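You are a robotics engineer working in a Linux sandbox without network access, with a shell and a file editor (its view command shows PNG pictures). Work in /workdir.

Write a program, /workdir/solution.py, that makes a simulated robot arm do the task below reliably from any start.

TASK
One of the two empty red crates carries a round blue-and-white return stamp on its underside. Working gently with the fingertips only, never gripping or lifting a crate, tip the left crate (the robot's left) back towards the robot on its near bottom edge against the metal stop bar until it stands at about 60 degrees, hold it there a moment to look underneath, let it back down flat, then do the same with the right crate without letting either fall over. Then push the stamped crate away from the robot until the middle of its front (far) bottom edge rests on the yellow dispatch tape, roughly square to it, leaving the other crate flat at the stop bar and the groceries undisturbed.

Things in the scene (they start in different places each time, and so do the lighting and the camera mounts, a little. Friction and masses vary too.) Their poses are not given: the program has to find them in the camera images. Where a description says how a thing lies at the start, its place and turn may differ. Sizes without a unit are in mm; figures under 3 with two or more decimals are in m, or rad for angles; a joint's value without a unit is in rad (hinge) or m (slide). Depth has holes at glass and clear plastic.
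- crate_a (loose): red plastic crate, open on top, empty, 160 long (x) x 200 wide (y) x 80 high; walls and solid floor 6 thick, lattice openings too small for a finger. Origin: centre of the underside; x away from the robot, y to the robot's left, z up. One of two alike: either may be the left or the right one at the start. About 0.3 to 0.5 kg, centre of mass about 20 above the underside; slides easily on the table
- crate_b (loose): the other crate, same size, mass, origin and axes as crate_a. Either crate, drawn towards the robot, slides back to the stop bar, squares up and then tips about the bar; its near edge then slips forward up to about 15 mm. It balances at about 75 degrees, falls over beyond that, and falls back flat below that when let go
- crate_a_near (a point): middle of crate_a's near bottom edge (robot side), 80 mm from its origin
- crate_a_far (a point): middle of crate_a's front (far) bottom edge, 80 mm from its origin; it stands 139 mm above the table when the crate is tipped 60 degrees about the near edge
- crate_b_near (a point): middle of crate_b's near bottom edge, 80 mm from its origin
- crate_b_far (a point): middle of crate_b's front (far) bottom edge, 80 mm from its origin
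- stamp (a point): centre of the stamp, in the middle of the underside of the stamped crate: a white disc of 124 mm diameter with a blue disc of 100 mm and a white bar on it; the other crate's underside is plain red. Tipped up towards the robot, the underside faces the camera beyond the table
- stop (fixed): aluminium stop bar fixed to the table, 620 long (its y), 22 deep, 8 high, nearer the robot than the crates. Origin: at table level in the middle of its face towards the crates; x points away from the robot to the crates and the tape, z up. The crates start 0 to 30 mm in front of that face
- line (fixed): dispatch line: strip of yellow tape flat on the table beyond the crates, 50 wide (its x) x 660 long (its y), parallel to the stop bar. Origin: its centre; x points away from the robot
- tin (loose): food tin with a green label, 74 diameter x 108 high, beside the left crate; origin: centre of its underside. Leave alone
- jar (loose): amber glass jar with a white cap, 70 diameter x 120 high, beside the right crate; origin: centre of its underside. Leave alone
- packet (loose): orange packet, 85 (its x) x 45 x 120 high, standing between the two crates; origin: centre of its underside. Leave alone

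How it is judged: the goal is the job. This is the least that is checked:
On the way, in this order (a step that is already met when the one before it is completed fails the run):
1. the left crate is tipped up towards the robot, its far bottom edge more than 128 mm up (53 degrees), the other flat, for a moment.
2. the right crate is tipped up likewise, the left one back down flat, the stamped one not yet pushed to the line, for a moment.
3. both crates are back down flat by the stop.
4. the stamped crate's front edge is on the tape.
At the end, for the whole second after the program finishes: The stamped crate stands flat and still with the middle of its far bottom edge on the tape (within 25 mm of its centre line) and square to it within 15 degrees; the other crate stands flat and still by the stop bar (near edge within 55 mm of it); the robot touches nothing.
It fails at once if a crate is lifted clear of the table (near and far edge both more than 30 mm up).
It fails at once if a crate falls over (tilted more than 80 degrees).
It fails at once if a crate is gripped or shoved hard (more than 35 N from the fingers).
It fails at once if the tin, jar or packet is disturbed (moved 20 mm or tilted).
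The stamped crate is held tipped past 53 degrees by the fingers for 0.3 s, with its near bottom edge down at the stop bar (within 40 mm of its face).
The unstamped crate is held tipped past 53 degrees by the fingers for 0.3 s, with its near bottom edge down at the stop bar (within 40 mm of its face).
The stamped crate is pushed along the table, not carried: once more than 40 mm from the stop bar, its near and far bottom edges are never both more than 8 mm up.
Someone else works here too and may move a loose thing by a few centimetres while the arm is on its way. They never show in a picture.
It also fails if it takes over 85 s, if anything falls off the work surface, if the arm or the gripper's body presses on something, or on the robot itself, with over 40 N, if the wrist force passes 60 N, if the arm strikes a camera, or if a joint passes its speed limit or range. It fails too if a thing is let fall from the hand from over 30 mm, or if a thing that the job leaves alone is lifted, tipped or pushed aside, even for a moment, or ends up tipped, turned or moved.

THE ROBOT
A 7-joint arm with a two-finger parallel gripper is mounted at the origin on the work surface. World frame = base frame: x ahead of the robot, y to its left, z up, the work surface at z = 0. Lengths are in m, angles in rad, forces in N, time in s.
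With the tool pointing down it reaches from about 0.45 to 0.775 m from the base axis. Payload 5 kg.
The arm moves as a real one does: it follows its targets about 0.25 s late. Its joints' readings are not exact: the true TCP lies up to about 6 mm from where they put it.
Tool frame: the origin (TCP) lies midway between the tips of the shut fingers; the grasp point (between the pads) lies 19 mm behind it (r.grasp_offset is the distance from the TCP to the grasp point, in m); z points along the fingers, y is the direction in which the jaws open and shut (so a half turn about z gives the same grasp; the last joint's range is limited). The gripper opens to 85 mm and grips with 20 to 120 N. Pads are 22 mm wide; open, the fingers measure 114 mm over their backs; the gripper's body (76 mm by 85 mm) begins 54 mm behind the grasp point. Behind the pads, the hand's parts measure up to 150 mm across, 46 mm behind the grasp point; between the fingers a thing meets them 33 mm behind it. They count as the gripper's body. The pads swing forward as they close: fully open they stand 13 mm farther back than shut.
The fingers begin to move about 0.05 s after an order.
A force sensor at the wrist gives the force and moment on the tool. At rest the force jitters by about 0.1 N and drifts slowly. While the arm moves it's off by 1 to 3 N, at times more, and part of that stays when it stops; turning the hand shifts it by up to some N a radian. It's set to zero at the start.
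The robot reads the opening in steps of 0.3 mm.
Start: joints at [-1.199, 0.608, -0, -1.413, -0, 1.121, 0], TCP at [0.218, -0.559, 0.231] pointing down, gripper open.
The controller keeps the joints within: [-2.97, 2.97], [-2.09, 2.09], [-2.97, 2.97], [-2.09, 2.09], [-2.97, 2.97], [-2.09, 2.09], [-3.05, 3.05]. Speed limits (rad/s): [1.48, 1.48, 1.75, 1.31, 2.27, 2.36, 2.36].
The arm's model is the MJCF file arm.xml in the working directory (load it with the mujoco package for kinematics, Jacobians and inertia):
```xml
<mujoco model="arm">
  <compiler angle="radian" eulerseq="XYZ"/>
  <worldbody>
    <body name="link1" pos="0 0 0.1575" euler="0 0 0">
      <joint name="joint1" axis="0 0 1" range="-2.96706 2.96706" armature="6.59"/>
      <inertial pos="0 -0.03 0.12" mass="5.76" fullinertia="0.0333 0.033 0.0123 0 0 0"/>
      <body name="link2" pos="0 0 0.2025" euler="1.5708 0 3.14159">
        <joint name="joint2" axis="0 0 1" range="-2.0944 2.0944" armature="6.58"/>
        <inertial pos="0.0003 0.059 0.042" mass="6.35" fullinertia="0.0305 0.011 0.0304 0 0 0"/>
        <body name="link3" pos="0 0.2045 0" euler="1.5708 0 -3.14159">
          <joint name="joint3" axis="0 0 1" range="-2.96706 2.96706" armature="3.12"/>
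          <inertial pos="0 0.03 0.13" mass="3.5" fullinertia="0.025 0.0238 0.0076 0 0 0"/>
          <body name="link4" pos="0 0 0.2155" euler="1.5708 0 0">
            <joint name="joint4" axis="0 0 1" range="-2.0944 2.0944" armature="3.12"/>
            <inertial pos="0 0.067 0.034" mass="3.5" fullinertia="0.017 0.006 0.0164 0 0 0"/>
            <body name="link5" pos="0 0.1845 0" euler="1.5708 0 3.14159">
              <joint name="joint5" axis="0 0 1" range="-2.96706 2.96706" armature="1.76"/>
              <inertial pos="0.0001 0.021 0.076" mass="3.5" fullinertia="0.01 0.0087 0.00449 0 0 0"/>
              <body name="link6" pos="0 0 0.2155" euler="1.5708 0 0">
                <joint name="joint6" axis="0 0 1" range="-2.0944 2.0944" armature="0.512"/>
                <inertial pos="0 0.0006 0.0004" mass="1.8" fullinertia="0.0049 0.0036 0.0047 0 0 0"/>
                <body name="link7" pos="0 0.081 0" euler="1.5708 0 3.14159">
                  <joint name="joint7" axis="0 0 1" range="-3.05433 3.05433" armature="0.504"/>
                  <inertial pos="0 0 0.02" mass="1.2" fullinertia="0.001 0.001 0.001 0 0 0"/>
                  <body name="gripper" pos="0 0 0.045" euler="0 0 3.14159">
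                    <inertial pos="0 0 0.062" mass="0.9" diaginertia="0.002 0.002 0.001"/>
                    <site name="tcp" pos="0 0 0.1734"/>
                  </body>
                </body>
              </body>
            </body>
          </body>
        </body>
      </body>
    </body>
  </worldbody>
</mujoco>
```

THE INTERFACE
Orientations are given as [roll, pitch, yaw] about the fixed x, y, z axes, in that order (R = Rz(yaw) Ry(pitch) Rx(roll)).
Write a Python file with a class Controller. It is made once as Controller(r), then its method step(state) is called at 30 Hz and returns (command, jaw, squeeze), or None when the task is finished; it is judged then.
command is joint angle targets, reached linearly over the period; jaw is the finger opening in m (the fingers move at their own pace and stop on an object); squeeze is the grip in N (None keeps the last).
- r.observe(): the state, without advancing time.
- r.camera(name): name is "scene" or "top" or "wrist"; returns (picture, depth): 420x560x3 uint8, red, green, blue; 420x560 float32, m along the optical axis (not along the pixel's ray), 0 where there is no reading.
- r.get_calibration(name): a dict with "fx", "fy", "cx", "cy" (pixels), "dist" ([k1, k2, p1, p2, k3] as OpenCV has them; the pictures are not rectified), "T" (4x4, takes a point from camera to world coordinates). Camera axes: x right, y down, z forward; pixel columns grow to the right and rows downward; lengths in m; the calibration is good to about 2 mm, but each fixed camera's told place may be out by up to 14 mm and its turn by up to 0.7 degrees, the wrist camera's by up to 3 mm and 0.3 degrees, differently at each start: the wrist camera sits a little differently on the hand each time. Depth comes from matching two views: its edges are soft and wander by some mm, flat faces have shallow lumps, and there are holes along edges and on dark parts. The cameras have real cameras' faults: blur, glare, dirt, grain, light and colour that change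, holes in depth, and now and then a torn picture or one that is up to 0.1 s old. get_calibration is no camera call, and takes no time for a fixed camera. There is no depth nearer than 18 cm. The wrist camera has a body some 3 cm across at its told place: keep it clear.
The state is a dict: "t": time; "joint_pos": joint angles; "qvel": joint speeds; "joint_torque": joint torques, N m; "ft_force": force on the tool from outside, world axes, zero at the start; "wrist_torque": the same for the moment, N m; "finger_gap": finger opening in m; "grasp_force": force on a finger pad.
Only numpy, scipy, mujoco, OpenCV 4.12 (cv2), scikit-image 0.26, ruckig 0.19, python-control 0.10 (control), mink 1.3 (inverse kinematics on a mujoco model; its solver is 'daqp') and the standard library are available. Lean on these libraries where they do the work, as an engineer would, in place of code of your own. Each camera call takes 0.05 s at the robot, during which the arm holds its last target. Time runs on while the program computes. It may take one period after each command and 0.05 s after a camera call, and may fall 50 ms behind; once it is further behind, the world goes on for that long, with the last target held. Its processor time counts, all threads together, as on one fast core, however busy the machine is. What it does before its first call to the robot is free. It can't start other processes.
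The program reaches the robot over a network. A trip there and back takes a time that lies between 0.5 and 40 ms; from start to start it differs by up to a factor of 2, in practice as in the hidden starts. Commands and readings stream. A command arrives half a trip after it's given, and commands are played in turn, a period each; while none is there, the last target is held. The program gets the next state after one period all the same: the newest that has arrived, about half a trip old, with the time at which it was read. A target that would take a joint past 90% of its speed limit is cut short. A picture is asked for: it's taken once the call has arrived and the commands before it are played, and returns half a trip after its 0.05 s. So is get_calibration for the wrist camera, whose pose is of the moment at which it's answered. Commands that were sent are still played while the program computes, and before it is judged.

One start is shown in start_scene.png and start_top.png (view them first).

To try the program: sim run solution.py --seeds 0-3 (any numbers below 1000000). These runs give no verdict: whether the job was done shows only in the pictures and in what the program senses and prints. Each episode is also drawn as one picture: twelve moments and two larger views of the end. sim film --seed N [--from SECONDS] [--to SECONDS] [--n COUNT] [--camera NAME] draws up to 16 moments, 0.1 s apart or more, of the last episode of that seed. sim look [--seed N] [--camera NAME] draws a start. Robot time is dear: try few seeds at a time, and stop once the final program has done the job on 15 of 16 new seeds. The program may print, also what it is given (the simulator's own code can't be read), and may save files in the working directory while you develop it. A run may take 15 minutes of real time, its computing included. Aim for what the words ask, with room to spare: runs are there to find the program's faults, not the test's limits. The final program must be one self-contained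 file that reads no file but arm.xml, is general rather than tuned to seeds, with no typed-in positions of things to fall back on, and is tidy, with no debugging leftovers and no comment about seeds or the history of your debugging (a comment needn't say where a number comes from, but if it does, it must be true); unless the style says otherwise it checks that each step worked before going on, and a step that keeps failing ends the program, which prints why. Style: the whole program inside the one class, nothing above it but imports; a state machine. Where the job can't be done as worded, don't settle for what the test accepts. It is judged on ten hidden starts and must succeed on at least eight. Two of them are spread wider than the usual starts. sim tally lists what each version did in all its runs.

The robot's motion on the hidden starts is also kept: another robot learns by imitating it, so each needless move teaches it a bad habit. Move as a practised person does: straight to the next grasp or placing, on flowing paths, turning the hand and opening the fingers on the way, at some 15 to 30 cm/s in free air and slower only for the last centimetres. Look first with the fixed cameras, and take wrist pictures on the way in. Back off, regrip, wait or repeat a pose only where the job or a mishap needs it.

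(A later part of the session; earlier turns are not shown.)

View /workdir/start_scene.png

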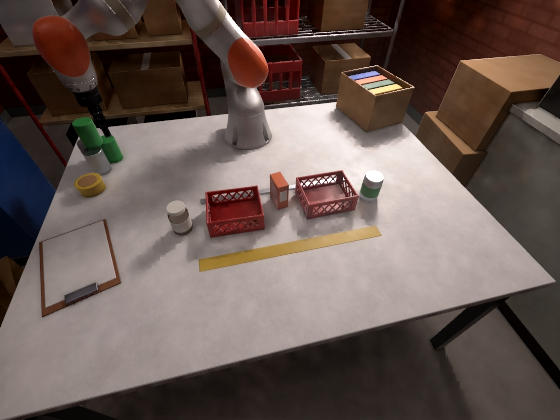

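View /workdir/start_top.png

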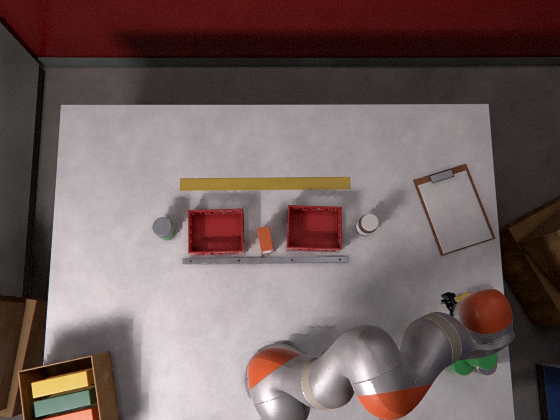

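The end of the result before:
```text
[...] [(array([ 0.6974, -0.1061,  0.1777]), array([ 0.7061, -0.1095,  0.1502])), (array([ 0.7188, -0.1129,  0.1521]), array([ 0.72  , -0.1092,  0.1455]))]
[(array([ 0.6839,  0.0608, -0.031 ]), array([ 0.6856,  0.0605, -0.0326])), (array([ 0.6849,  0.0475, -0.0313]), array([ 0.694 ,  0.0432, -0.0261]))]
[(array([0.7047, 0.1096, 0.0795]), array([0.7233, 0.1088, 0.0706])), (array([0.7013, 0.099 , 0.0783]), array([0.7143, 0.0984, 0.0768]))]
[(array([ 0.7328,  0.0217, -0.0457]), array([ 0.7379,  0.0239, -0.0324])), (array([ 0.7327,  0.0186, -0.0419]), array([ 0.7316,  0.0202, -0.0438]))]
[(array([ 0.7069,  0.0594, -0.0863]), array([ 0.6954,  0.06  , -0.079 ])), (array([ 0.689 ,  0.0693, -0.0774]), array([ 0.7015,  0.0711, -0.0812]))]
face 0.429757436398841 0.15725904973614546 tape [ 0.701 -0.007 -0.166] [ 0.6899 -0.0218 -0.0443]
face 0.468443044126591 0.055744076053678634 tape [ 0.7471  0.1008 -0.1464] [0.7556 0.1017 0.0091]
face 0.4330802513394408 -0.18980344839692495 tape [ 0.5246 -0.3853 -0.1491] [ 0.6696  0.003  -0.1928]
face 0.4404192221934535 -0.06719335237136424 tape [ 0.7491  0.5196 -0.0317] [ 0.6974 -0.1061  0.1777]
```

```bash
cd /workdir; cat > solution.py <<'E'
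import cv2
import mink
import mujoco
import numpy as np
import ruckig
from scipy.ndimage import gaussian_filter1d, uniform_filter1d
from scipy.optimize import least_squares
from scipy.spatial.transform import Rotation


class Controller:
    """Tips both crates to look underneath, then pushes the stamped one to the tape.

    The hand stays wide open with its jaws across the stop bar, so that it straddles a
    crate's near wall: the far fingertip draws the wall back from inside to tip the crate,
    and the near fingertip pushes it from outside to slide the crate away.

    Positions are in the layout frame: the base frame turned so that y runs along the tape.
    A hand pose is (x, y, z, lean, roll, turn): the inner edge of the far fingertip, the
    hand's lean away from the robot, its roll to the left, and its turn about the vertical.
    A crate pose is (x, y, yaw) of its origin.

    States: survey -> (approach -> tip -> inspect -> lower) for each crate
            -> [approach] -> push -> withdraw -> done.
    """

    DT = 1 / 30
    TIME_LIMIT = 82.0
    MAX_TRIES = 3

    # Things
    LENGTH, WIDTH, HEIGHT, WALL = 0.160, 0.200, 0.080, 0.006
    BAR_DEPTH, BAR_HEIGHT = 0.022, 0.008
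    TAPE_WIDTH = 0.050
    STAMP_RADIUS = 0.050

    # Robot
    JAW = 0.085
    FINGERTIP = np.array([0.0, -JAW / 2, -0.013])   # far fingertip in the tool frame
    PAD_WIDTH = 0.022
    SHOULDER = np.array([0.0, 0.0, 0.36])
    WRIST = np.array([0.0, 0.0, -0.2994])           # wrist centre in the tool frame
    MIN_REACH = 0.420                               # shoulder to wrist, elbow just short of its limit
    JOINT_LIMIT = np.array([2.97, 2.09, 2.97, 2.09, 2.97, 2.09, 3.05])
    EXPOSURE = 0.05

    # Plan
    CRUISE_Z, LAST_LOOK_Z, GATE_Z = 0.200, 0.155, 0.100
    HOOK_Z, PUSH_Z = 0.066, 0.060
    ENTRY_GAP = 0.018       # between fingertip and wall on the way down
    RELEASE_GAP = 0.024     # a crate let down may have slipped 15 mm forward
    TILT = np.radians(60)
    FORCE_LIMIT = 16.0

    def __init__(self, r):
        self.r = r
        self.model = mujoco.MjModel.from_xml_path("arm.xml")
        self.model.jnt_range[:] = np.outer(self.JOINT_LIMIT - 0.005, [-1, 1])
        self.arm = mink.Configuration(self.model)
        self.probe = mink.Configuration(self.model)
        self.limits = [mink.ConfigurationLimit(self.model)]
        self.hand_task = mink.FrameTask("tcp", "site", position_cost=1.0, orientation_cost=0.2)
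        self.elbow_task = mink.PostureTask(self.model, cost=[0, 0, 0.02, 0, 0, 0, 0])
        self.elbow_task.set_target(np.zeros(7))

        self.layout = np.eye(4)     # layout frame to base frame
        self.history = []           # recent (time, joints)
        self.crates = []            # left, right
        self.tape_seen, self.bar_seen, self.table_seen = [], [], []
        self.stamp_scores = [None, None]
        self.tries = {}
        self.index, self.job = 0, "tip"
        self.pose = None
        self.state = "survey"

    # ------------------------------------------------------------------ state machine

    def step(self, state):
        self.note(state)
        if state["t"] > self.TIME_LIMIT:
            self.give_up("out of time")
        else:
            getattr(self, "do_" + self.state)()
        if self.state == "done":
            return None
        joints = state["joint_pos"] if self.pose is None else self.solve(self.pose)
        return joints, self.JAW, 20.0

    def note(self, state):
        self.now = state
        self.history = self.history[-15:] + [(state["t"], np.array(state["joint_pos"]))]

    def give_up(self, why):
        print(f"Stopped in state '{self.state}': {why}.")
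        self.state = "done"

    def may_retry(self, why, limit=MAX_TRIES):
        """Counts a failure; ends the program when the same one keeps happening."""
        key = (why, self.index)
        self.tries[key] = self.tries.get(key, 0) + 1
        if self.tries[key] >= limit:
            self.give_up(why)
            return False
        print(f"Trying again: {why}.")
        return True

    def do_survey(self):
        """Finds the tape and the crates roughly with the top camera."""
        view = self.look("top")
        tape = self.find_tape_roughly(view)
        crates = None
        if tape is not None:
            self.tape_rough, yaw = tape
            self.layout[:3, :3] = Rotation.from_euler("z", yaw).as_matrix()
            view["T"] = self.layout.T @ view["T"]
            crates = self.find_crates_roughly(view)
        if crates is None:
            self.layout = np.eye(4)
            self.may_retry("the top camera does not show the tape and two crates", 6)
            return
        self.crates = crates
        self.prepare_wrist_camera()
        self.arm.update(self.now["joint_pos"])
        tool = self.tool_frame(self.now["joint_pos"])
        turn = np.arctan2(tool[0, 0], -tool[1, 0])
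        self.pose = np.r_[self.fingertip(), 0.0, 0.0, turn]
        self.start_approach(0, "tip")

    def start_approach(self, index, job):
        self.state, self.index, self.job = "approach", index, job
        self.travel = self.make_generator(self.to_polar(self.pose))
        self.height = self.make_generator([self.pose[2]])
        self.bar_seen, self.table_seen = self.bar_seen[-1:], self.table_seen[-1:]
        self.clear, self.located = False, False
        self.look_distances = [0.22, 0.05]
        self.look_height = self.CRUISE_Z
        self.plan_entry()

    def do_approach(self):
        """Rises, swings over to the crate and sinks astride its near wall, looking on the way."""
        tip = self.fingertip()
        away = np.linalg.norm(tip[:2] - self.entry[:2])
        to_go = np.linalg.norm(self.pose[:2] - self.entry[:2])
        self.clear = self.clear or self.pose[2] > self.GATE_Z

        if self.look_distances:
            if away < self.look_distances[0] and tip[2] > self.LAST_LOOK_Z:
                self.look_distances = [d for d in self.look_distances if d < away]
                self.look_at_crate()
        elif not self.located and away < 0.02 and self.at_last_look(tip):
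            self.located = self.look_at_crate() and bool(self.bar_seen)
            self.force_zero = self.now["ft_force"]
            if not self.located:
                self.look_height = self.CRUISE_Z
                self.look_distances = [0.05]
                if not self.may_retry("the wrist camera does not show the crate and the stop bar", 5):
                    return
        elif self.located and self.force() > self.FORCE_LIMIT / 2 and tip[2] < self.GATE_Z:
            if self.may_retry("a finger met something on the way down"):
                self.start_approach(self.index, self.job)
            return

        if self.located and to_go < 0.006:
            z = self.entry[2]
        elif self.located or (not self.look_distances and to_go < 0.02):
            z = self.GATE_Z
        elif self.clear and to_go < 0.07 and not self.look_distances:
            z = self.LAST_LOOK_Z
        else:
            z = self.CRUISE_Z
        speed = 0.20 if z > self.pose[2] else 0.14 if self.pose[2] > self.GATE_Z else 0.08
        (self.pose[2],), down = self.advance(self.height, [z], [speed], [0.7])
        there = False
        if self.clear:
            radius = np.hypot(*self.pose[:2])
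            polar, there = self.advance(self.travel, self.to_polar(self.entry),
                                        [0.2, 0.28 / radius, 0.6, 0.6, 0.9], [0.5, 1.1, 1.5, 1.5, 2.0])
            self.pose[:2] = polar[0] * np.array([np.cos(polar[1]), np.sin(polar[1])])
            self.pose[3:] = polar[2:]
        if there and down and z == self.entry[2]:
            self.start_tip() if self.job == "tip" else self.start_push()

    def at_last_look(self, tip):
        return tip[2] < self.LAST_LOOK_Z + 0.005

    def start_tip(self):
        self.state = "tip"
        self.origin = self.pose.copy()
        self.draw = max(self.pose[0] - self.bar() - self.WALL, 0.005)
        self.stroke = self.make_generator([0.0])
        self.tilt_goal = self.TILT

    def swing(self, goal):
        """Advances along the tipping stroke: straight back to the bar, then round its top edge."""
        along = self.stroke[1].current_position[0]
        drawing = along < min(self.draw - 0.006, goal)
        (along,), there = self.advance(self.stroke, [goal], [0.045 if drawing else 0.026], [0.15])
        self.tilt_sent = max(along - self.draw, 0.0) / (self.HOOK_Z - self.BAR_HEIGHT)
        sin, cos = np.sin(self.tilt_sent), np.cos(self.tilt_sent)
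        # The wall leans on the bar's top edge while its bottom edge slides forward on the table.
        lever = self.HOOK_Z - self.BAR_HEIGHT / cos
        self.pose = self.origin.copy()
        self.pose[0] += self.WALL * (cos - 1) - lever * sin - min(along, self.draw)
        self.pose[2] += self.BAR_HEIGHT + self.WALL * sin + lever * cos - self.HOOK_Z
        return there

    def stroke_at(self, tilt):
        return self.draw + tilt * (self.HOOK_Z - self.BAR_HEIGHT)

    def do_tip(self):
        if self.force() > self.FORCE_LIMIT:
            self.give_up("force")
            return
        if self.swing(self.stroke_at(self.tilt_goal)) and self.settled():
            self.state, self.hold_start = "inspect", self.now["t"]

    def do_inspect(self):
        self.look("scene")
        self.look("wrist")
        if self.now["t"] > self.hold_start + 0.6:
            self.state = "lower"

    def do_lower(self):
        if self.swing(self.draw - self.RELEASE_GAP):
            self.look("scene")
            self.crates[self.index] = np.array([self.bar() + self.LENGTH / 2, self.crates[self.index][1], 0.0])
            if self.index == 0:
                self.start_approach(1, "tip")
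            else:
                self.start_push()

    def start_push(self):
        self.state = "push"
        self.origin = self.pose.copy()
        self.push_pose = self.plan_push(self.crates[self.index])
        self.stroke = self.make_generator([self.pose[0]])

    def do_push(self):
        """Straightens the hand while the near finger comes up to the wall, then slides the crate."""
        if self.force() > self.FORCE_LIMIT:
            self.give_up("force")
            return
        touch = self.push_pose[0] + self.ENTRY_GAP
        goal = self.tape() - self.LENGTH + self.JAW * np.cos(self.push_pose[3])
        speed = 0.05 if -0.012 < self.pose[0] - touch < 0.015 else 0.10
        (x,), there = self.advance(self.stroke, [goal], [speed], [0.25])
        share = np.clip((x - self.origin[0]) / max(touch - 0.008 - self.origin[0], 0.005), 0, 1)
        self.pose = self.origin + (self.push_pose - self.origin) * share ** 2 * (3 - 2 * share)
        self.pose[0] = x
        if there and self.settled(0.004):
            self.state, self.push_end = "withdraw", x
            self.height = self.make_generator([self.pose[2]])

    def do_withdraw(self):
        """Backs off the wall, rises, and checks where the crate stands."""
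        (self.pose[0],), _ = self.advance(self.stroke, [self.push_end - 0.015], [0.08], [0.5])
        up = False
        if self.pose[0] < self.push_end - 0.004:
            (self.pose[2],), up = self.advance(self.height, [self.LAST_LOOK_Z + 0.015], [0.20], [0.7])
        if not (up and self.settled(0.005)):
            return
        self.crates[self.index] = np.array([self.tape() - self.LENGTH / 2, self.crates[self.index][1], 0.0])
        self.look_at_crate()
        self.look("scene")
        print("final", self.crates[self.index], self.crates[self.index][0] + 0.08 - self.tape())
        self.state = "done"

    # ------------------------------------------------------------------ planning and motion

    def bar(self):
        """x of the stop bar's face; until it has been seen, of the crate's near edge."""
        return np.median(self.bar_seen) if self.bar_seen else self.crates[self.index][0] - self.LENGTH / 2

    def tape(self):
        return np.median(self.tape_seen) if self.tape_seen else self.tape_rough

    def table(self):
        """The table's height as the joint readings have it."""
        return np.median(self.table_seen) if self.table_seen else 0.0

    def near_edge(self, crate):
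        return crate[:2] - self.LENGTH / 2 * np.array([np.cos(crate[2]), np.sin(crate[2])])

    def plan_entry(self):
        plan = self.plan_hook if self.job == "tip" else self.plan_push
        self.entry = plan(self.crates[self.index])

    def plan_hook(self, crate):
        """The pose with the far fingertip just inside the near wall.

        The stroke ends close to the base, so the hand leans away from the robot as far as the
        elbow needs. The raised far wall limits the lean; beyond that the hand rolls sideways
        and hooks off centre, and rolls less to the right, where the wrist camera hangs.
        """
        x, y = self.near_edge(crate)
        postures = [(lean, 0.0) for lean in np.linspace(8, 18, 6)]
        postures += [(18.0, side * roll) for roll in np.linspace(5, 35, 7) for side in (1, -1)
                     if side * roll >= -20]
        best, best_reach = None, 0.0
        for lean, roll in np.radians(postures):
            shift = np.clip(0.115 * roll, -0.04, 0.04)
            top = np.array([self.bar() - 0.044, y + shift, 0.035, lean, roll, 0.0])
            reach = self.reach(top)
            if reach > best_reach:
                best, best_reach = top, reach
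            if reach >= self.MIN_REACH:
                break
        corner = self.PAD_WIDTH / 2 * abs(np.sin(best[4]))
        best[0] = x - (best[1] - y) * np.tan(crate[2]) + self.WALL + self.ENTRY_GAP
        best[2] = self.table() + self.HOOK_Z + corner
        return best

    def plan_push(self, crate):
        """The pose with the near fingertip just behind the middle of the near wall."""
        x, y = self.near_edge(crate)
        for lean in np.radians(np.arange(0, 16, 2)):
            pose = np.array([x - self.ENTRY_GAP + self.JAW * np.cos(lean), y,
                             self.table() + self.PUSH_Z - self.JAW * np.sin(lean), lean, 0.0, 0.0])
            if self.reach(pose) >= self.MIN_REACH:
                break
        return pose

    def hand_frame(self, pose):
        """Tool frame for a hand pose; upright, the wrist camera is on the robot's right."""
        frame = np.eye(4)
        frame[:3, :3] = Rotation.from_euler("ZYX", [pose[5], pose[3], -pose[4]]).as_matrix() \
            @ [[0, -1, 0], [-1, 0, 0], [0, 0, -1]]
        frame[:3, 3] = pose[:3] - frame[:3, :3] @ self.FINGERTIP
        return frame

    def reach(self, pose):
        return np.linalg.norm(self.apply(self.hand_frame(pose), self.WRIST) - self.SHOULDER)

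    def solve(self, pose):
        self.hand_task.set_target(mink.SE3.from_matrix(self.layout @ self.hand_frame(pose)))
        for _ in range(3):
            velocity = mink.solve_ik(self.arm, [self.hand_task, self.elbow_task], 1.0, "daqp",
                                     damping=1e-6, limits=self.limits)
            self.arm.integrate_inplace(velocity, 1.0)
        return self.arm.q

    def tool_frame(self, joints):
        self.probe.update(joints)
        return self.layout.T @ self.probe.get_transform_frame_to_world("tcp", "site").as_matrix()

    def fingertip(self):
        return self.apply(self.tool_frame(self.now["joint_pos"]), self.FINGERTIP)

    def settled(self, tolerance=0.001):
        tool = self.tool_frame(self.now["joint_pos"])
        return np.linalg.norm(tool[:3, 3] - self.tool_frame(self.arm.q)[:3, 3]) < tolerance

    def force(self):
        return np.linalg.norm(self.now["ft_force"] - self.force_zero)

    def make_generator(self, position):
        size = len(position)
        motion = ruckig.InputParameter(size)
        motion.current_position = list(position)
        return ruckig.Ruckig(size, self.DT), motion, ruckig.OutputParameter(size)

    @staticmethod
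    def advance(generator, target, speed, acceleration):
        """One period of jerk-limited motion; returns the position and whether it has arrived."""
        planner, motion, result = generator
        motion.target_position = list(target)
        motion.max_velocity = speed
        motion.max_acceleration = acceleration
        motion.max_jerk = [8 * a for a in acceleration]
        status = planner.update(motion, result)
        result.pass_to_input(motion)
        return np.array(result.new_position), status == ruckig.Result.Finished

    @staticmethod
    def to_polar(pose):
        return np.r_[np.hypot(pose[0], pose[1]), np.arctan2(pose[1], pose[0]), pose[3:]]

    @staticmethod
    def apply(frame, points):
        return points @ frame[:3, :3].T + frame[:3, 3]

    # ------------------------------------------------------------------ cameras

    def prepare_wrist_camera(self):
        """Notes the camera's place on the hand and the ray of every second pixel; the arm is at rest."""
        self.wrist_calibration = calibration = self.r.get_calibration("wrist")
        self.mount = np.linalg.inv(self.layout @ self.tool_frame(self.now["joint_pos"])) @ calibration["T"]
        matrix = np.array([[calibration["fx"], 0, calibration["cx"]],
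                           [0, calibration["fy"], calibration["cy"]], [0, 0, 1]])
        pixels = np.dstack(np.meshgrid(np.arange(0, 560, 2.0), np.arange(0, 420, 2.0))).reshape(-1, 1, 2)
        rays = cv2.undistortPointsIter(pixels, matrix, np.asarray(calibration["dist"]), None, None,
                                       (cv2.TERM_CRITERIA_COUNT, 12, 0))
        self.rays = np.c_[rays.reshape(-1, 2), np.ones(len(rays))]

    def look(self, name):
        """Takes a picture; its "T" takes camera points to the layout frame."""
        picture, depth = self.r.camera(name)
        self.note(self.r.observe())
        if name == "wrist":
            times, joints = zip(*self.history)
            then = [np.interp(self.now["t"] - self.EXPOSURE, times, joint) for joint in np.transpose(joints)]
            tool = self.tool_frame(np.array(then))
            view = dict(self.wrist_calibration, T=tool @ self.mount, tcp=tool[:3, 3])
        else:
            view = dict(self.r.get_calibration(name))
            view["T"] = self.layout.T @ view["T"]
        return dict(view, picture=picture, depth=depth)

    @staticmethod
    def project(view, points):
        local = (points - view["T"][:3, 3]) @ view["T"][:3, :3]
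        plane = local[..., :2] / local[..., 2:]
        square = (plane ** 2).sum(-1, keepdims=True)
        k1, k2, _, _, k3 = view["dist"]
        plane *= 1 + square * (k1 + square * (k2 + square * k3))
        return (plane * [view["fx"], view["fy"]] + [view["cx"], view["cy"]]).astype(np.float32)

    def colours_at(self, view, points):
        """The picture's colours at a 2-D array of points; black outside the picture."""
        return cv2.remap(view["picture"], self.project(view, points), None, cv2.INTER_LINEAR).astype(np.float32)

    def plan_view(self, view, xs, ys, z):
        """The picture as seen from above on the level z, white-balanced on the table."""
        colours = self.colours_at(view, np.dstack(np.meshgrid(xs, ys, [z], indexing="ij")))
        lit = colours[::3, ::3].reshape(-1, 3)
        lit = lit[lit.max(1) > 40]
        if not len(lit):
            return colours
        return colours / np.maximum(np.median(lit / lit.mean(1, keepdims=True), axis=0), 0.5)

    @staticmethod
    def redness(colours):
        red, green, blue = np.moveaxis(colours, -1, 0)
        return (red - green - 1.5 * np.maximum(green - blue, 0)) / (red + green + 20)

    @staticmethod
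    def yellowness(colours):
        red, green, blue = np.moveaxis(colours, -1, 0)
        return (green - blue - np.maximum(abs(red - green) - 0.2 * red, 0)) / (green + blue + 20)

    def outline_distance(self, x, y, yaw):
        """Signed distance from the middle of a crate's walls, for points relative to its origin."""
        along, across = x * np.cos(yaw) + y * np.sin(yaw), y * np.cos(yaw) - x * np.sin(yaw)
        return np.maximum(abs(along) - (self.LENGTH - self.WALL) / 2, abs(across) - (self.WIDTH - self.WALL) / 2)

    def match_crate(self, image, cell, weigh):
        """Correlates a plan view with a crate template at many turns; gives best score and turn per cell."""
        half = int(0.135 / cell)
        x, y = np.mgrid[-half:half + 1, -half:half + 1] * cell
        yaws = np.radians(np.arange(-27, 28, 3))
        scores = np.array([cv2.filter2D(image, -1, weigh(self.outline_distance(x, y, yaw)).astype(np.float32),
                                        borderType=cv2.BORDER_CONSTANT) for yaw in yaws])
        return scores.max(0), yaws[scores.argmax(0)]

    def find_tape_roughly(self, view):
        """Distance from the base and turn of the longest yellow strip within the arm's reach."""
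        xs, ys = np.arange(0.45, 1.0, 0.004), np.arange(-0.65, 0.65, 0.004)
        yellow = self.yellowness(self.plan_view(view, xs, ys, 0.0))
        mask = yellow > max(0.4 * np.percentile(yellow, 98.5), 0.04)
        rows, columns = np.nonzero(cv2.morphologyEx(mask.astype(np.uint8), cv2.MORPH_OPEN, np.ones((5, 15))))
        if len(rows) < 500:
            return None
        x, y = xs[rows], ys[columns]
        dx, dy, x0, y0 = cv2.fitLine(np.c_[x, y].astype(np.float32), cv2.DIST_FAIR, 0.02, 1e-4, 1e-4).ravel()
        on_tape = abs(x - x0 - (y - y0) * dx / dy) < 0.7 * self.TAPE_WIDTH
        if on_tape.sum() < 500:
            return None
        slope, offset = np.polyfit(y[on_tape], x[on_tape], 1)
        return offset / np.hypot(1, slope), -np.arctan(slope)

    def find_crates_roughly(self, view):
        """The two best crate-sized red patches short of the tape, left one first."""
        cell = 0.004
        xs, ys = self.tape_rough + np.arange(-0.45, 0.05, cell), np.arange(-0.7, 0.7, cell)
        red = np.clip(self.redness(self.plan_view(view, xs, ys, 0.75 * self.HEIGHT)) / 0.25, 0, 1)
        score, yaw = self.match_crate(red, cell, lambda d: 2.0 * (d < 0.004) - (d < 0.022))
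        crates = []
        for _ in range(2):
            row, column = np.unravel_index(score.argmax(), score.shape)
            if score[row, column] * cell ** 2 < 0.35 * self.LENGTH * self.WIDTH:
                return None
            crates.append(np.array([xs[row], ys[column], yaw[row, column]]))
            score[:, abs(ys - ys[column]) < self.WIDTH] = 0
        return sorted(crates, key=lambda crate: -crate[1])

    def look_at_crate(self):
        """Updates table, crate, bar and tape from a wrist picture; says whether the crate was found."""
        view = self.look("wrist")
        levelled = self.level(view)
        if levelled is None:
            return False
        points, table = levelled
        self.table_seen.append(table)
        crate = self.find_crate(points, self.crates[self.index])
        if crate is not None:
            self.crates[self.index] = crate
        bar = self.find_bar(points, self.crates[self.index])
        if bar is not None:
            self.bar_seen.append(bar)
        tape = self.find_tape(view, table)
        if tape is not None:
            self.tape_seen.append(tape)
        self.plan_entry()
        return crate is not None

    def level(self, view):
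        """Turns a wrist view about the TCP until the table is level.

        Returns its depth points with z above the table, and the table's height.
        """
        depth = view["depth"][::2, ::2].ravel()
        local = self.rays[depth > 0] * depth[depth > 0, None]
        flat = self.apply(view["T"], local[::12]) - [*view["tcp"][:2], 0]
        flat = flat[(abs(flat[:, 2]) < 0.03) & (np.hypot(flat[:, 0], flat[:, 1]) < 0.3)]
        if len(flat) < 200:
            return None
        terms = np.c_[flat[:, :2], np.ones(len(flat))]
        plane = np.array([0, 0, np.percentile(flat[:, 2], 35)])
        for above in (0.004, 0.003, 0.0025, 0.002, 0.002):
            error = flat[:, 2] - terms @ plane
            keep = (error < above) & (error > -0.006)
            plane = np.linalg.lstsq(terms[keep], flat[keep, 2], rcond=None)[0]
        turn = np.eye(4)
        turn[:3, :3] = Rotation.from_rotvec([-plane[1], plane[0], 0]).as_matrix()
        turn[:3, 3] = view["tcp"] - turn[:3, :3] @ view["tcp"]
        view["T"] = turn @ view["T"]
        return self.apply(view["T"], local) - [0, 0, plane[2]], plane[2]

    def find_crate(self, points, guess):
        """Fits the walls' outline to the depth points near a guess."""
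        cell, half = 0.004, 52
        walls = points[(points[:, 2] > 0.04) & (points[:, 2] < self.HEIGHT + 0.008), :2] - guess[:2]
        walls = walls[abs(walls).max(1) < half * cell]
        occupied = np.zeros((2 * half + 1, 2 * half + 1), np.float32)
        occupied[tuple(np.rint(walls / cell).astype(int).T + half)] = 1
        score, yaw = self.match_crate(occupied, cell, lambda d: np.exp(-(d / 0.005) ** 2))
        score[abs(np.indices(score.shape) - half).max(0) * cell > 0.085] = 0
        row, column = np.unravel_index(score.argmax(), score.shape)
        if score[row, column] < 100:
            return None
        start = np.array([(row - half) * cell, (column - half) * cell, yaw[row, column]])
        walls = walls[abs(self.outline_distance(*(walls - start[:2]).T, start[2])) < 0.010]
        walls = walls[::len(walls) // 500 + 1]
        fit = least_squares(lambda p: self.outline_distance(*(walls - p[:2]).T, p[2]), start,
                            loss="soft_l1", f_scale=0.003, x_scale=[1, 1, 10], max_nfev=8).x
        along, across = ((walls - fit[:2]) @ Rotation.from_euler("z", fit[2]).as_matrix()[:2, :2]).T
        on_sides, on_ends = abs(along) < self.LENGTH / 2 - 0.015, abs(across) < self.WIDTH / 2 - 0.015
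        if min(on_sides.sum(), on_ends.sum()) < 20:
            return None
        return fit + [*guess[:2], 0]

    def find_bar(self, points, crate):
        """x of the bar's face, from the step up at its back edge, which the crate never touches."""
        start, cell, count = crate[0] - self.LENGTH / 2 - 0.13, 0.001, 135
        x, y, z = points.T
        keep = (x > start) & (x < start + count * cell) & (abs(y - crate[1]) < 0.2) & (abs(z - 0.004) < 0.009)
        bins = ((x[keep] - start) / cell).astype(int)
        number = gaussian_filter1d(np.bincount(bins, minlength=count).astype(float), 1.0)
        height = gaussian_filter1d(np.bincount(bins, z[keep], count), 1.0) / np.maximum(number, 1e-3)
        for edge in np.nonzero((height[:-1] < self.BAR_HEIGHT / 2) & (height[1:] >= self.BAR_HEIGHT / 2))[0]:
            table, top = slice(max(edge - 12, 0), edge - 3), slice(edge + 5, edge + 14)
            if (edge > 12 and min(number[table].sum(), number[top].sum()) > 60
                    and abs(height[table].mean()) < 0.002 and abs(height[top].mean() - self.BAR_HEIGHT) < 0.003):
                return start + (edge + 1) * cell + self.BAR_DEPTH
        return None

    def find_tape(self, view, table):
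        """x of the tape's centre line, from the stretches where its whole width shows."""
        cell = 0.002
        xs = self.tape_rough + np.arange(-0.10, 0.10, cell)
        ys = view["T"][1, 3] + np.arange(-0.15, 0.25, 0.01)
        colours = self.plan_view(view, xs, ys, table)
        yellow = self.yellowness(colours)
        plain = (colours.min(2) > 12) & (self.redness(colours) < 0.08)
        centres = []
        for profile, usable in zip(yellow.T, plain.T):
            band = uniform_filter1d(profile, round(self.TAPE_WIDTH / cell))
            peak = band.argmax()
            near = abs(xs - xs[peak]) < self.TAPE_WIDTH / 2 + 0.007
            on_tape = near & (profile > band[peak] / 2)
            if (band[peak] > 0.025 and usable[near].all()
                    and abs(on_tape.sum() * cell - self.TAPE_WIDTH) < 0.007):
                centres.append(xs[on_tape].mean())
        return np.median(centres) if len(centres) >= 5 else None
E
cat > tail.py <<'E'


Base = Controller
import pickle, time
class Controller(Base):
    def __init__(s, r):
        Base.__init__(s, r); s.log=[]; s.views=[]; s.last=None
        np.set_printoptions(precision=4, suppress=True, linewidth=170)
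    def look(s, name):
        v=Base.look(s,name)
        s.views.append(dict(v,name=name,t=s.now['t'],state=s.state,index=s.index,crates=[c.copy() for c in s.crates],tilt=getattr(s,'tilt_sent',0),q=s.now['joint_pos'],bar=s.bar() if s.crates else 0,layout=s.layout.copy(),tape_rough=getattr(s,'tape_rough',0)))
        return v
    def look_at_crate(s):
        n=[len(a) for a in(s.table_seen,s.bar_seen,s.tape_seen)]; t=time.process_time()
        ok=Base.look_at_crate(s)
        print('  look %.2f'%s.now['t'],s.index,ok,s.crates[s.index],[np.array(a[k:]) for a,k in zip((s.table_seen,s.bar_seen,s.tape_seen),n)],'tip',s.fingertip(),'post',np.degrees(s.entry[3:5]).round(),'%.0fms'%(1e3*(time.process_time()-t)))
        return ok
    def step(s, st):
        out=Base.step(s,st)
        s.log.append(dict(st,state=s.state,pose=None if s.pose is None else s.pose.copy(),tip=s.fingertip(),cmd=None if out is None else np.array(out[0]),tilt=getattr(s,'tilt_sent',0)))
        if s.state!=s.last:
            print('%.2f'%st['t'],s.state,s.crates if s.last is None else '', 'F',st['ft_force'].round(1),'j4 %.3f'%st['joint_pos'][3]); s.last=s.state
        if out is None:
            f='data/r_%.4f.pkl'%s.tape_rough; print(f)
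            pickle.dump((s.log,s.views),open(f,'wb'))
        return out
E
cat > t1.py <<'E'
import pickle,glob,numpy as np,time
np.set_printoptions(precision=4,suppress=True,linewidth=170)
from solution import *
class R: pass
for f in sorted(glob.glob('data/g_*')):
    D=pickle.load(open(f,'rb'));r=R();r.camera=lambda n:D[n][0];r.get_calibration=lambda n:D[n+'_cal'];r.observe=lambda:D['st']
    c=Controller(r);t=time.time();o=c.step(D['st']);print(c.tape_rough,c.layout[1,0].round(3),c.crates,c.entry,abs(o[0]-D['st']['joint_pos']).max(),time.time()-t)
for f in sorted(glob.glob('data/h_*')):
    log,pics=pickle.load(open(f,'rb'));r=R();r.camera=lambda n:pics[0]['im'];r.get_calibration=lambda n:pics[{'top':0,'wrist':2}[n]]['cal'];r.observe=lambda:log[0][0]
    c=Controller(r);c.step(log[0][0]);print(c.tape_rough,c.crates)
    for p in pics[3:]:
        if p['n']!='wrist':continue
        c.history=[(s['t'],s['joint_pos']) for s,_ in log if s['t']<=p['t0']]
        r.camera=lambda n:p['im'];r.observe=lambda:p['o'];c.table_seen=[];c.bar_seen=[];c.tape_seen=[];t=time.time()
        print('  ',p['tag'],c.look_at_crate(),c.crates[0],np.array(c.table_seen),np.array(c.bar_seen),np.array(c.tape_seen),round(time.time()-t,3))
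E
OMP_NUM_THREADS=1 python t1.py
```

```text
0.689667471575118 0.02 [array([0.5157, 0.124 , 0.    ]), array([ 0.5277, -0.236 ,  0.    ])] [0.4597 0.124  0.066  0.2094 0.     0.    ] 1.6860708530685997e-05 0.07914113998413086
0.6689175045596502 -0.003 [array([0.5069, 0.04  , 0.    ]), array([ 0.4989, -0.312 ,  0.    ])] [0.4509 0.04   0.066  0.2793 0.     0.    ] 1.4814416589903345e-05 0.07510495185852051
0.7518769661513964 -0.1 [array([0.5579, 0.252 , 0.    ]), array([ 0.5619, -0.1   ,  0.    ])] [0.5019 0.252  0.066  0.1396 0.     0.    ] 3.232004149866796e-05 0.07504916191101074
0.6931028565575571 0.104 [array([0.5191, 0.28  , 0.    ]), array([ 0.5231, -0.072 ,  0.    ])] [0.4631 0.28   0.066  0.1396 0.     0.    ] 3.26030185271442e-05 0.07458853721618652
0.6826652162149156 -0.061 [array([0.5087, 0.18  , 0.    ]), array([ 0.5127, -0.164 ,  0.    ])] [0.4527 0.18   0.066  0.1396 0.     0.    ] 1.0299337988239898e-05 0.07437419891357422
0.7008353512974631 -0.107 [array([0.5148, 0.336 , 0.    ]), array([ 0.5188, -0.02  ,  0.    ])] [0.4588 0.336  0.066  0.1396 0.     0.    ] 1.0211045898600446e-05 0.0732722282409668
0.7327024626691165 -0.021 [array([0.5347, 0.144 , 0.    ]), array([ 0.5467, -0.22  ,  0.    ])] [0.4787 0.144  0.066  0.1396 0.     0.    ] 2.3981042651000095e-05 0.07297325134277344
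0.7057386342369497 -0.059 [array([0.5437, 0.128 , 0.    ]), array([ 0.5277, -0.236 ,  0.    ])] [0.4877 0.128  0.066  0.1396 0.     0.    ] 2.9112606532377683e-05 0.07326865196228027
0.689667471575118 [array([0.5157, 0.124 , 0.    ]), array([ 0.5277, -0.236 ,  0.    ])]
   mv False [0.5157 0.124  0.    ] [0.0054] [] [0.6912] 0.022
   mv False [0.5157 0.124  0.    ] [0.0053] [0.4327] [0.6917] 0.022
   mv True [0.5207 0.1358 0.0224] [0.0054] [0.4337] [0.6927] 0.025
   st True [0.5192 0.1371 0.0207] [0.005] [0.4342] [0.6927] 0.025
   st True [0.5191 0.1372 0.0227] [0.0051] [0.4341] [0.6917] 0.025
   mv True [0.5192 0.1373 0.0239] [0.0041] [0.4342] [0.6912] 0.025
   st True [0.5202 0.1358 0.027 ] [0.0049] [0.4352] [0.6927] 0.025
0.7518769661513964 [array([0.5579, 0.252 , 0.    ]), array([ 0.5619, -0.1   ,  0.    ])]
   mv False [0.5579 0.252  0.    ] [0.0029] [] [0.7404] 0.024
   mv False [0.5579 0.252  0.    ] [0.0027] [] [0.7399] 0.025
   mv True [ 0.5477  0.244  -0.0049] [0.0028] [0.4637] [0.7399] 0.025
   st True [ 0.5458  0.243  -0.0005] [0.0026] [0.4638] [0.7389] 0.025
   st True [ 0.5459  0.243  -0.0017] [0.0026] [0.4639] [0.7389] 0.025
   mv True [0.5461 0.2432 0.0027] [0.0016] [0.4641] [] 0.025
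   st False [0.5461 0.2432 0.0027] [0.0026] [0.4641] [] 0.025
0.6689175045596502 [array([0.5069, 0.04  , 0.    ]), array([ 0.4989, -0.312 ,  0.    ])]
   mv False [0.5069 0.04   0.    ] [0.0042] [0.4019] [0.6699] 0.025
   mv True [ 0.5095  0.0372 -0.012 ] [0.004] [0.4025] [0.6689] 0.025
   mv True [ 0.5093  0.0386 -0.0183] [0.0041] [0.4013] [0.6689] 0.025
   st True [ 0.508   0.0389 -0.0126] [0.0039] [0.403] [0.6679] 0.026
   st True [ 0.508   0.0392 -0.0135] [0.004] [0.402] [0.6669] 0.026
   mv True [ 0.5081  0.0391 -0.0146] [0.0037] [0.4031] [0.6669] 0.027
   st False [ 0.5081  0.0391 -0.0146] [0.004] [0.4021] [0.6689] 0.025
0.6931028565575571 [array([0.5191, 0.28  , 0.    ]), array([ 0.5231, -0.072 ,  0.    ])]
   mv False [0.5191 0.28   0.    ] [0.0041] [] [0.7041] 0.023
   mv False [0.5191 0.28   0.    ] [0.004] [] [0.7041] 0.024
   mv False [0.5191 0.28   0.    ] [0.0041] [0.4391] [0.7041] 0.025
   st True [ 0.5316  0.2547 -0.0305] [0.0034] [0.4386] [0.7031] 0.028
   st True [ 0.5316  0.2546 -0.0273] [0.0034] [0.4386] [0.7031] 0.028
   mv True [ 0.5317  0.2548 -0.0285] [0.0024] [0.4387] [0.7031] 0.028
   st True [ 0.5317  0.2548 -0.0246] [0.0034] [0.4387] [0.6896] 0.027
```

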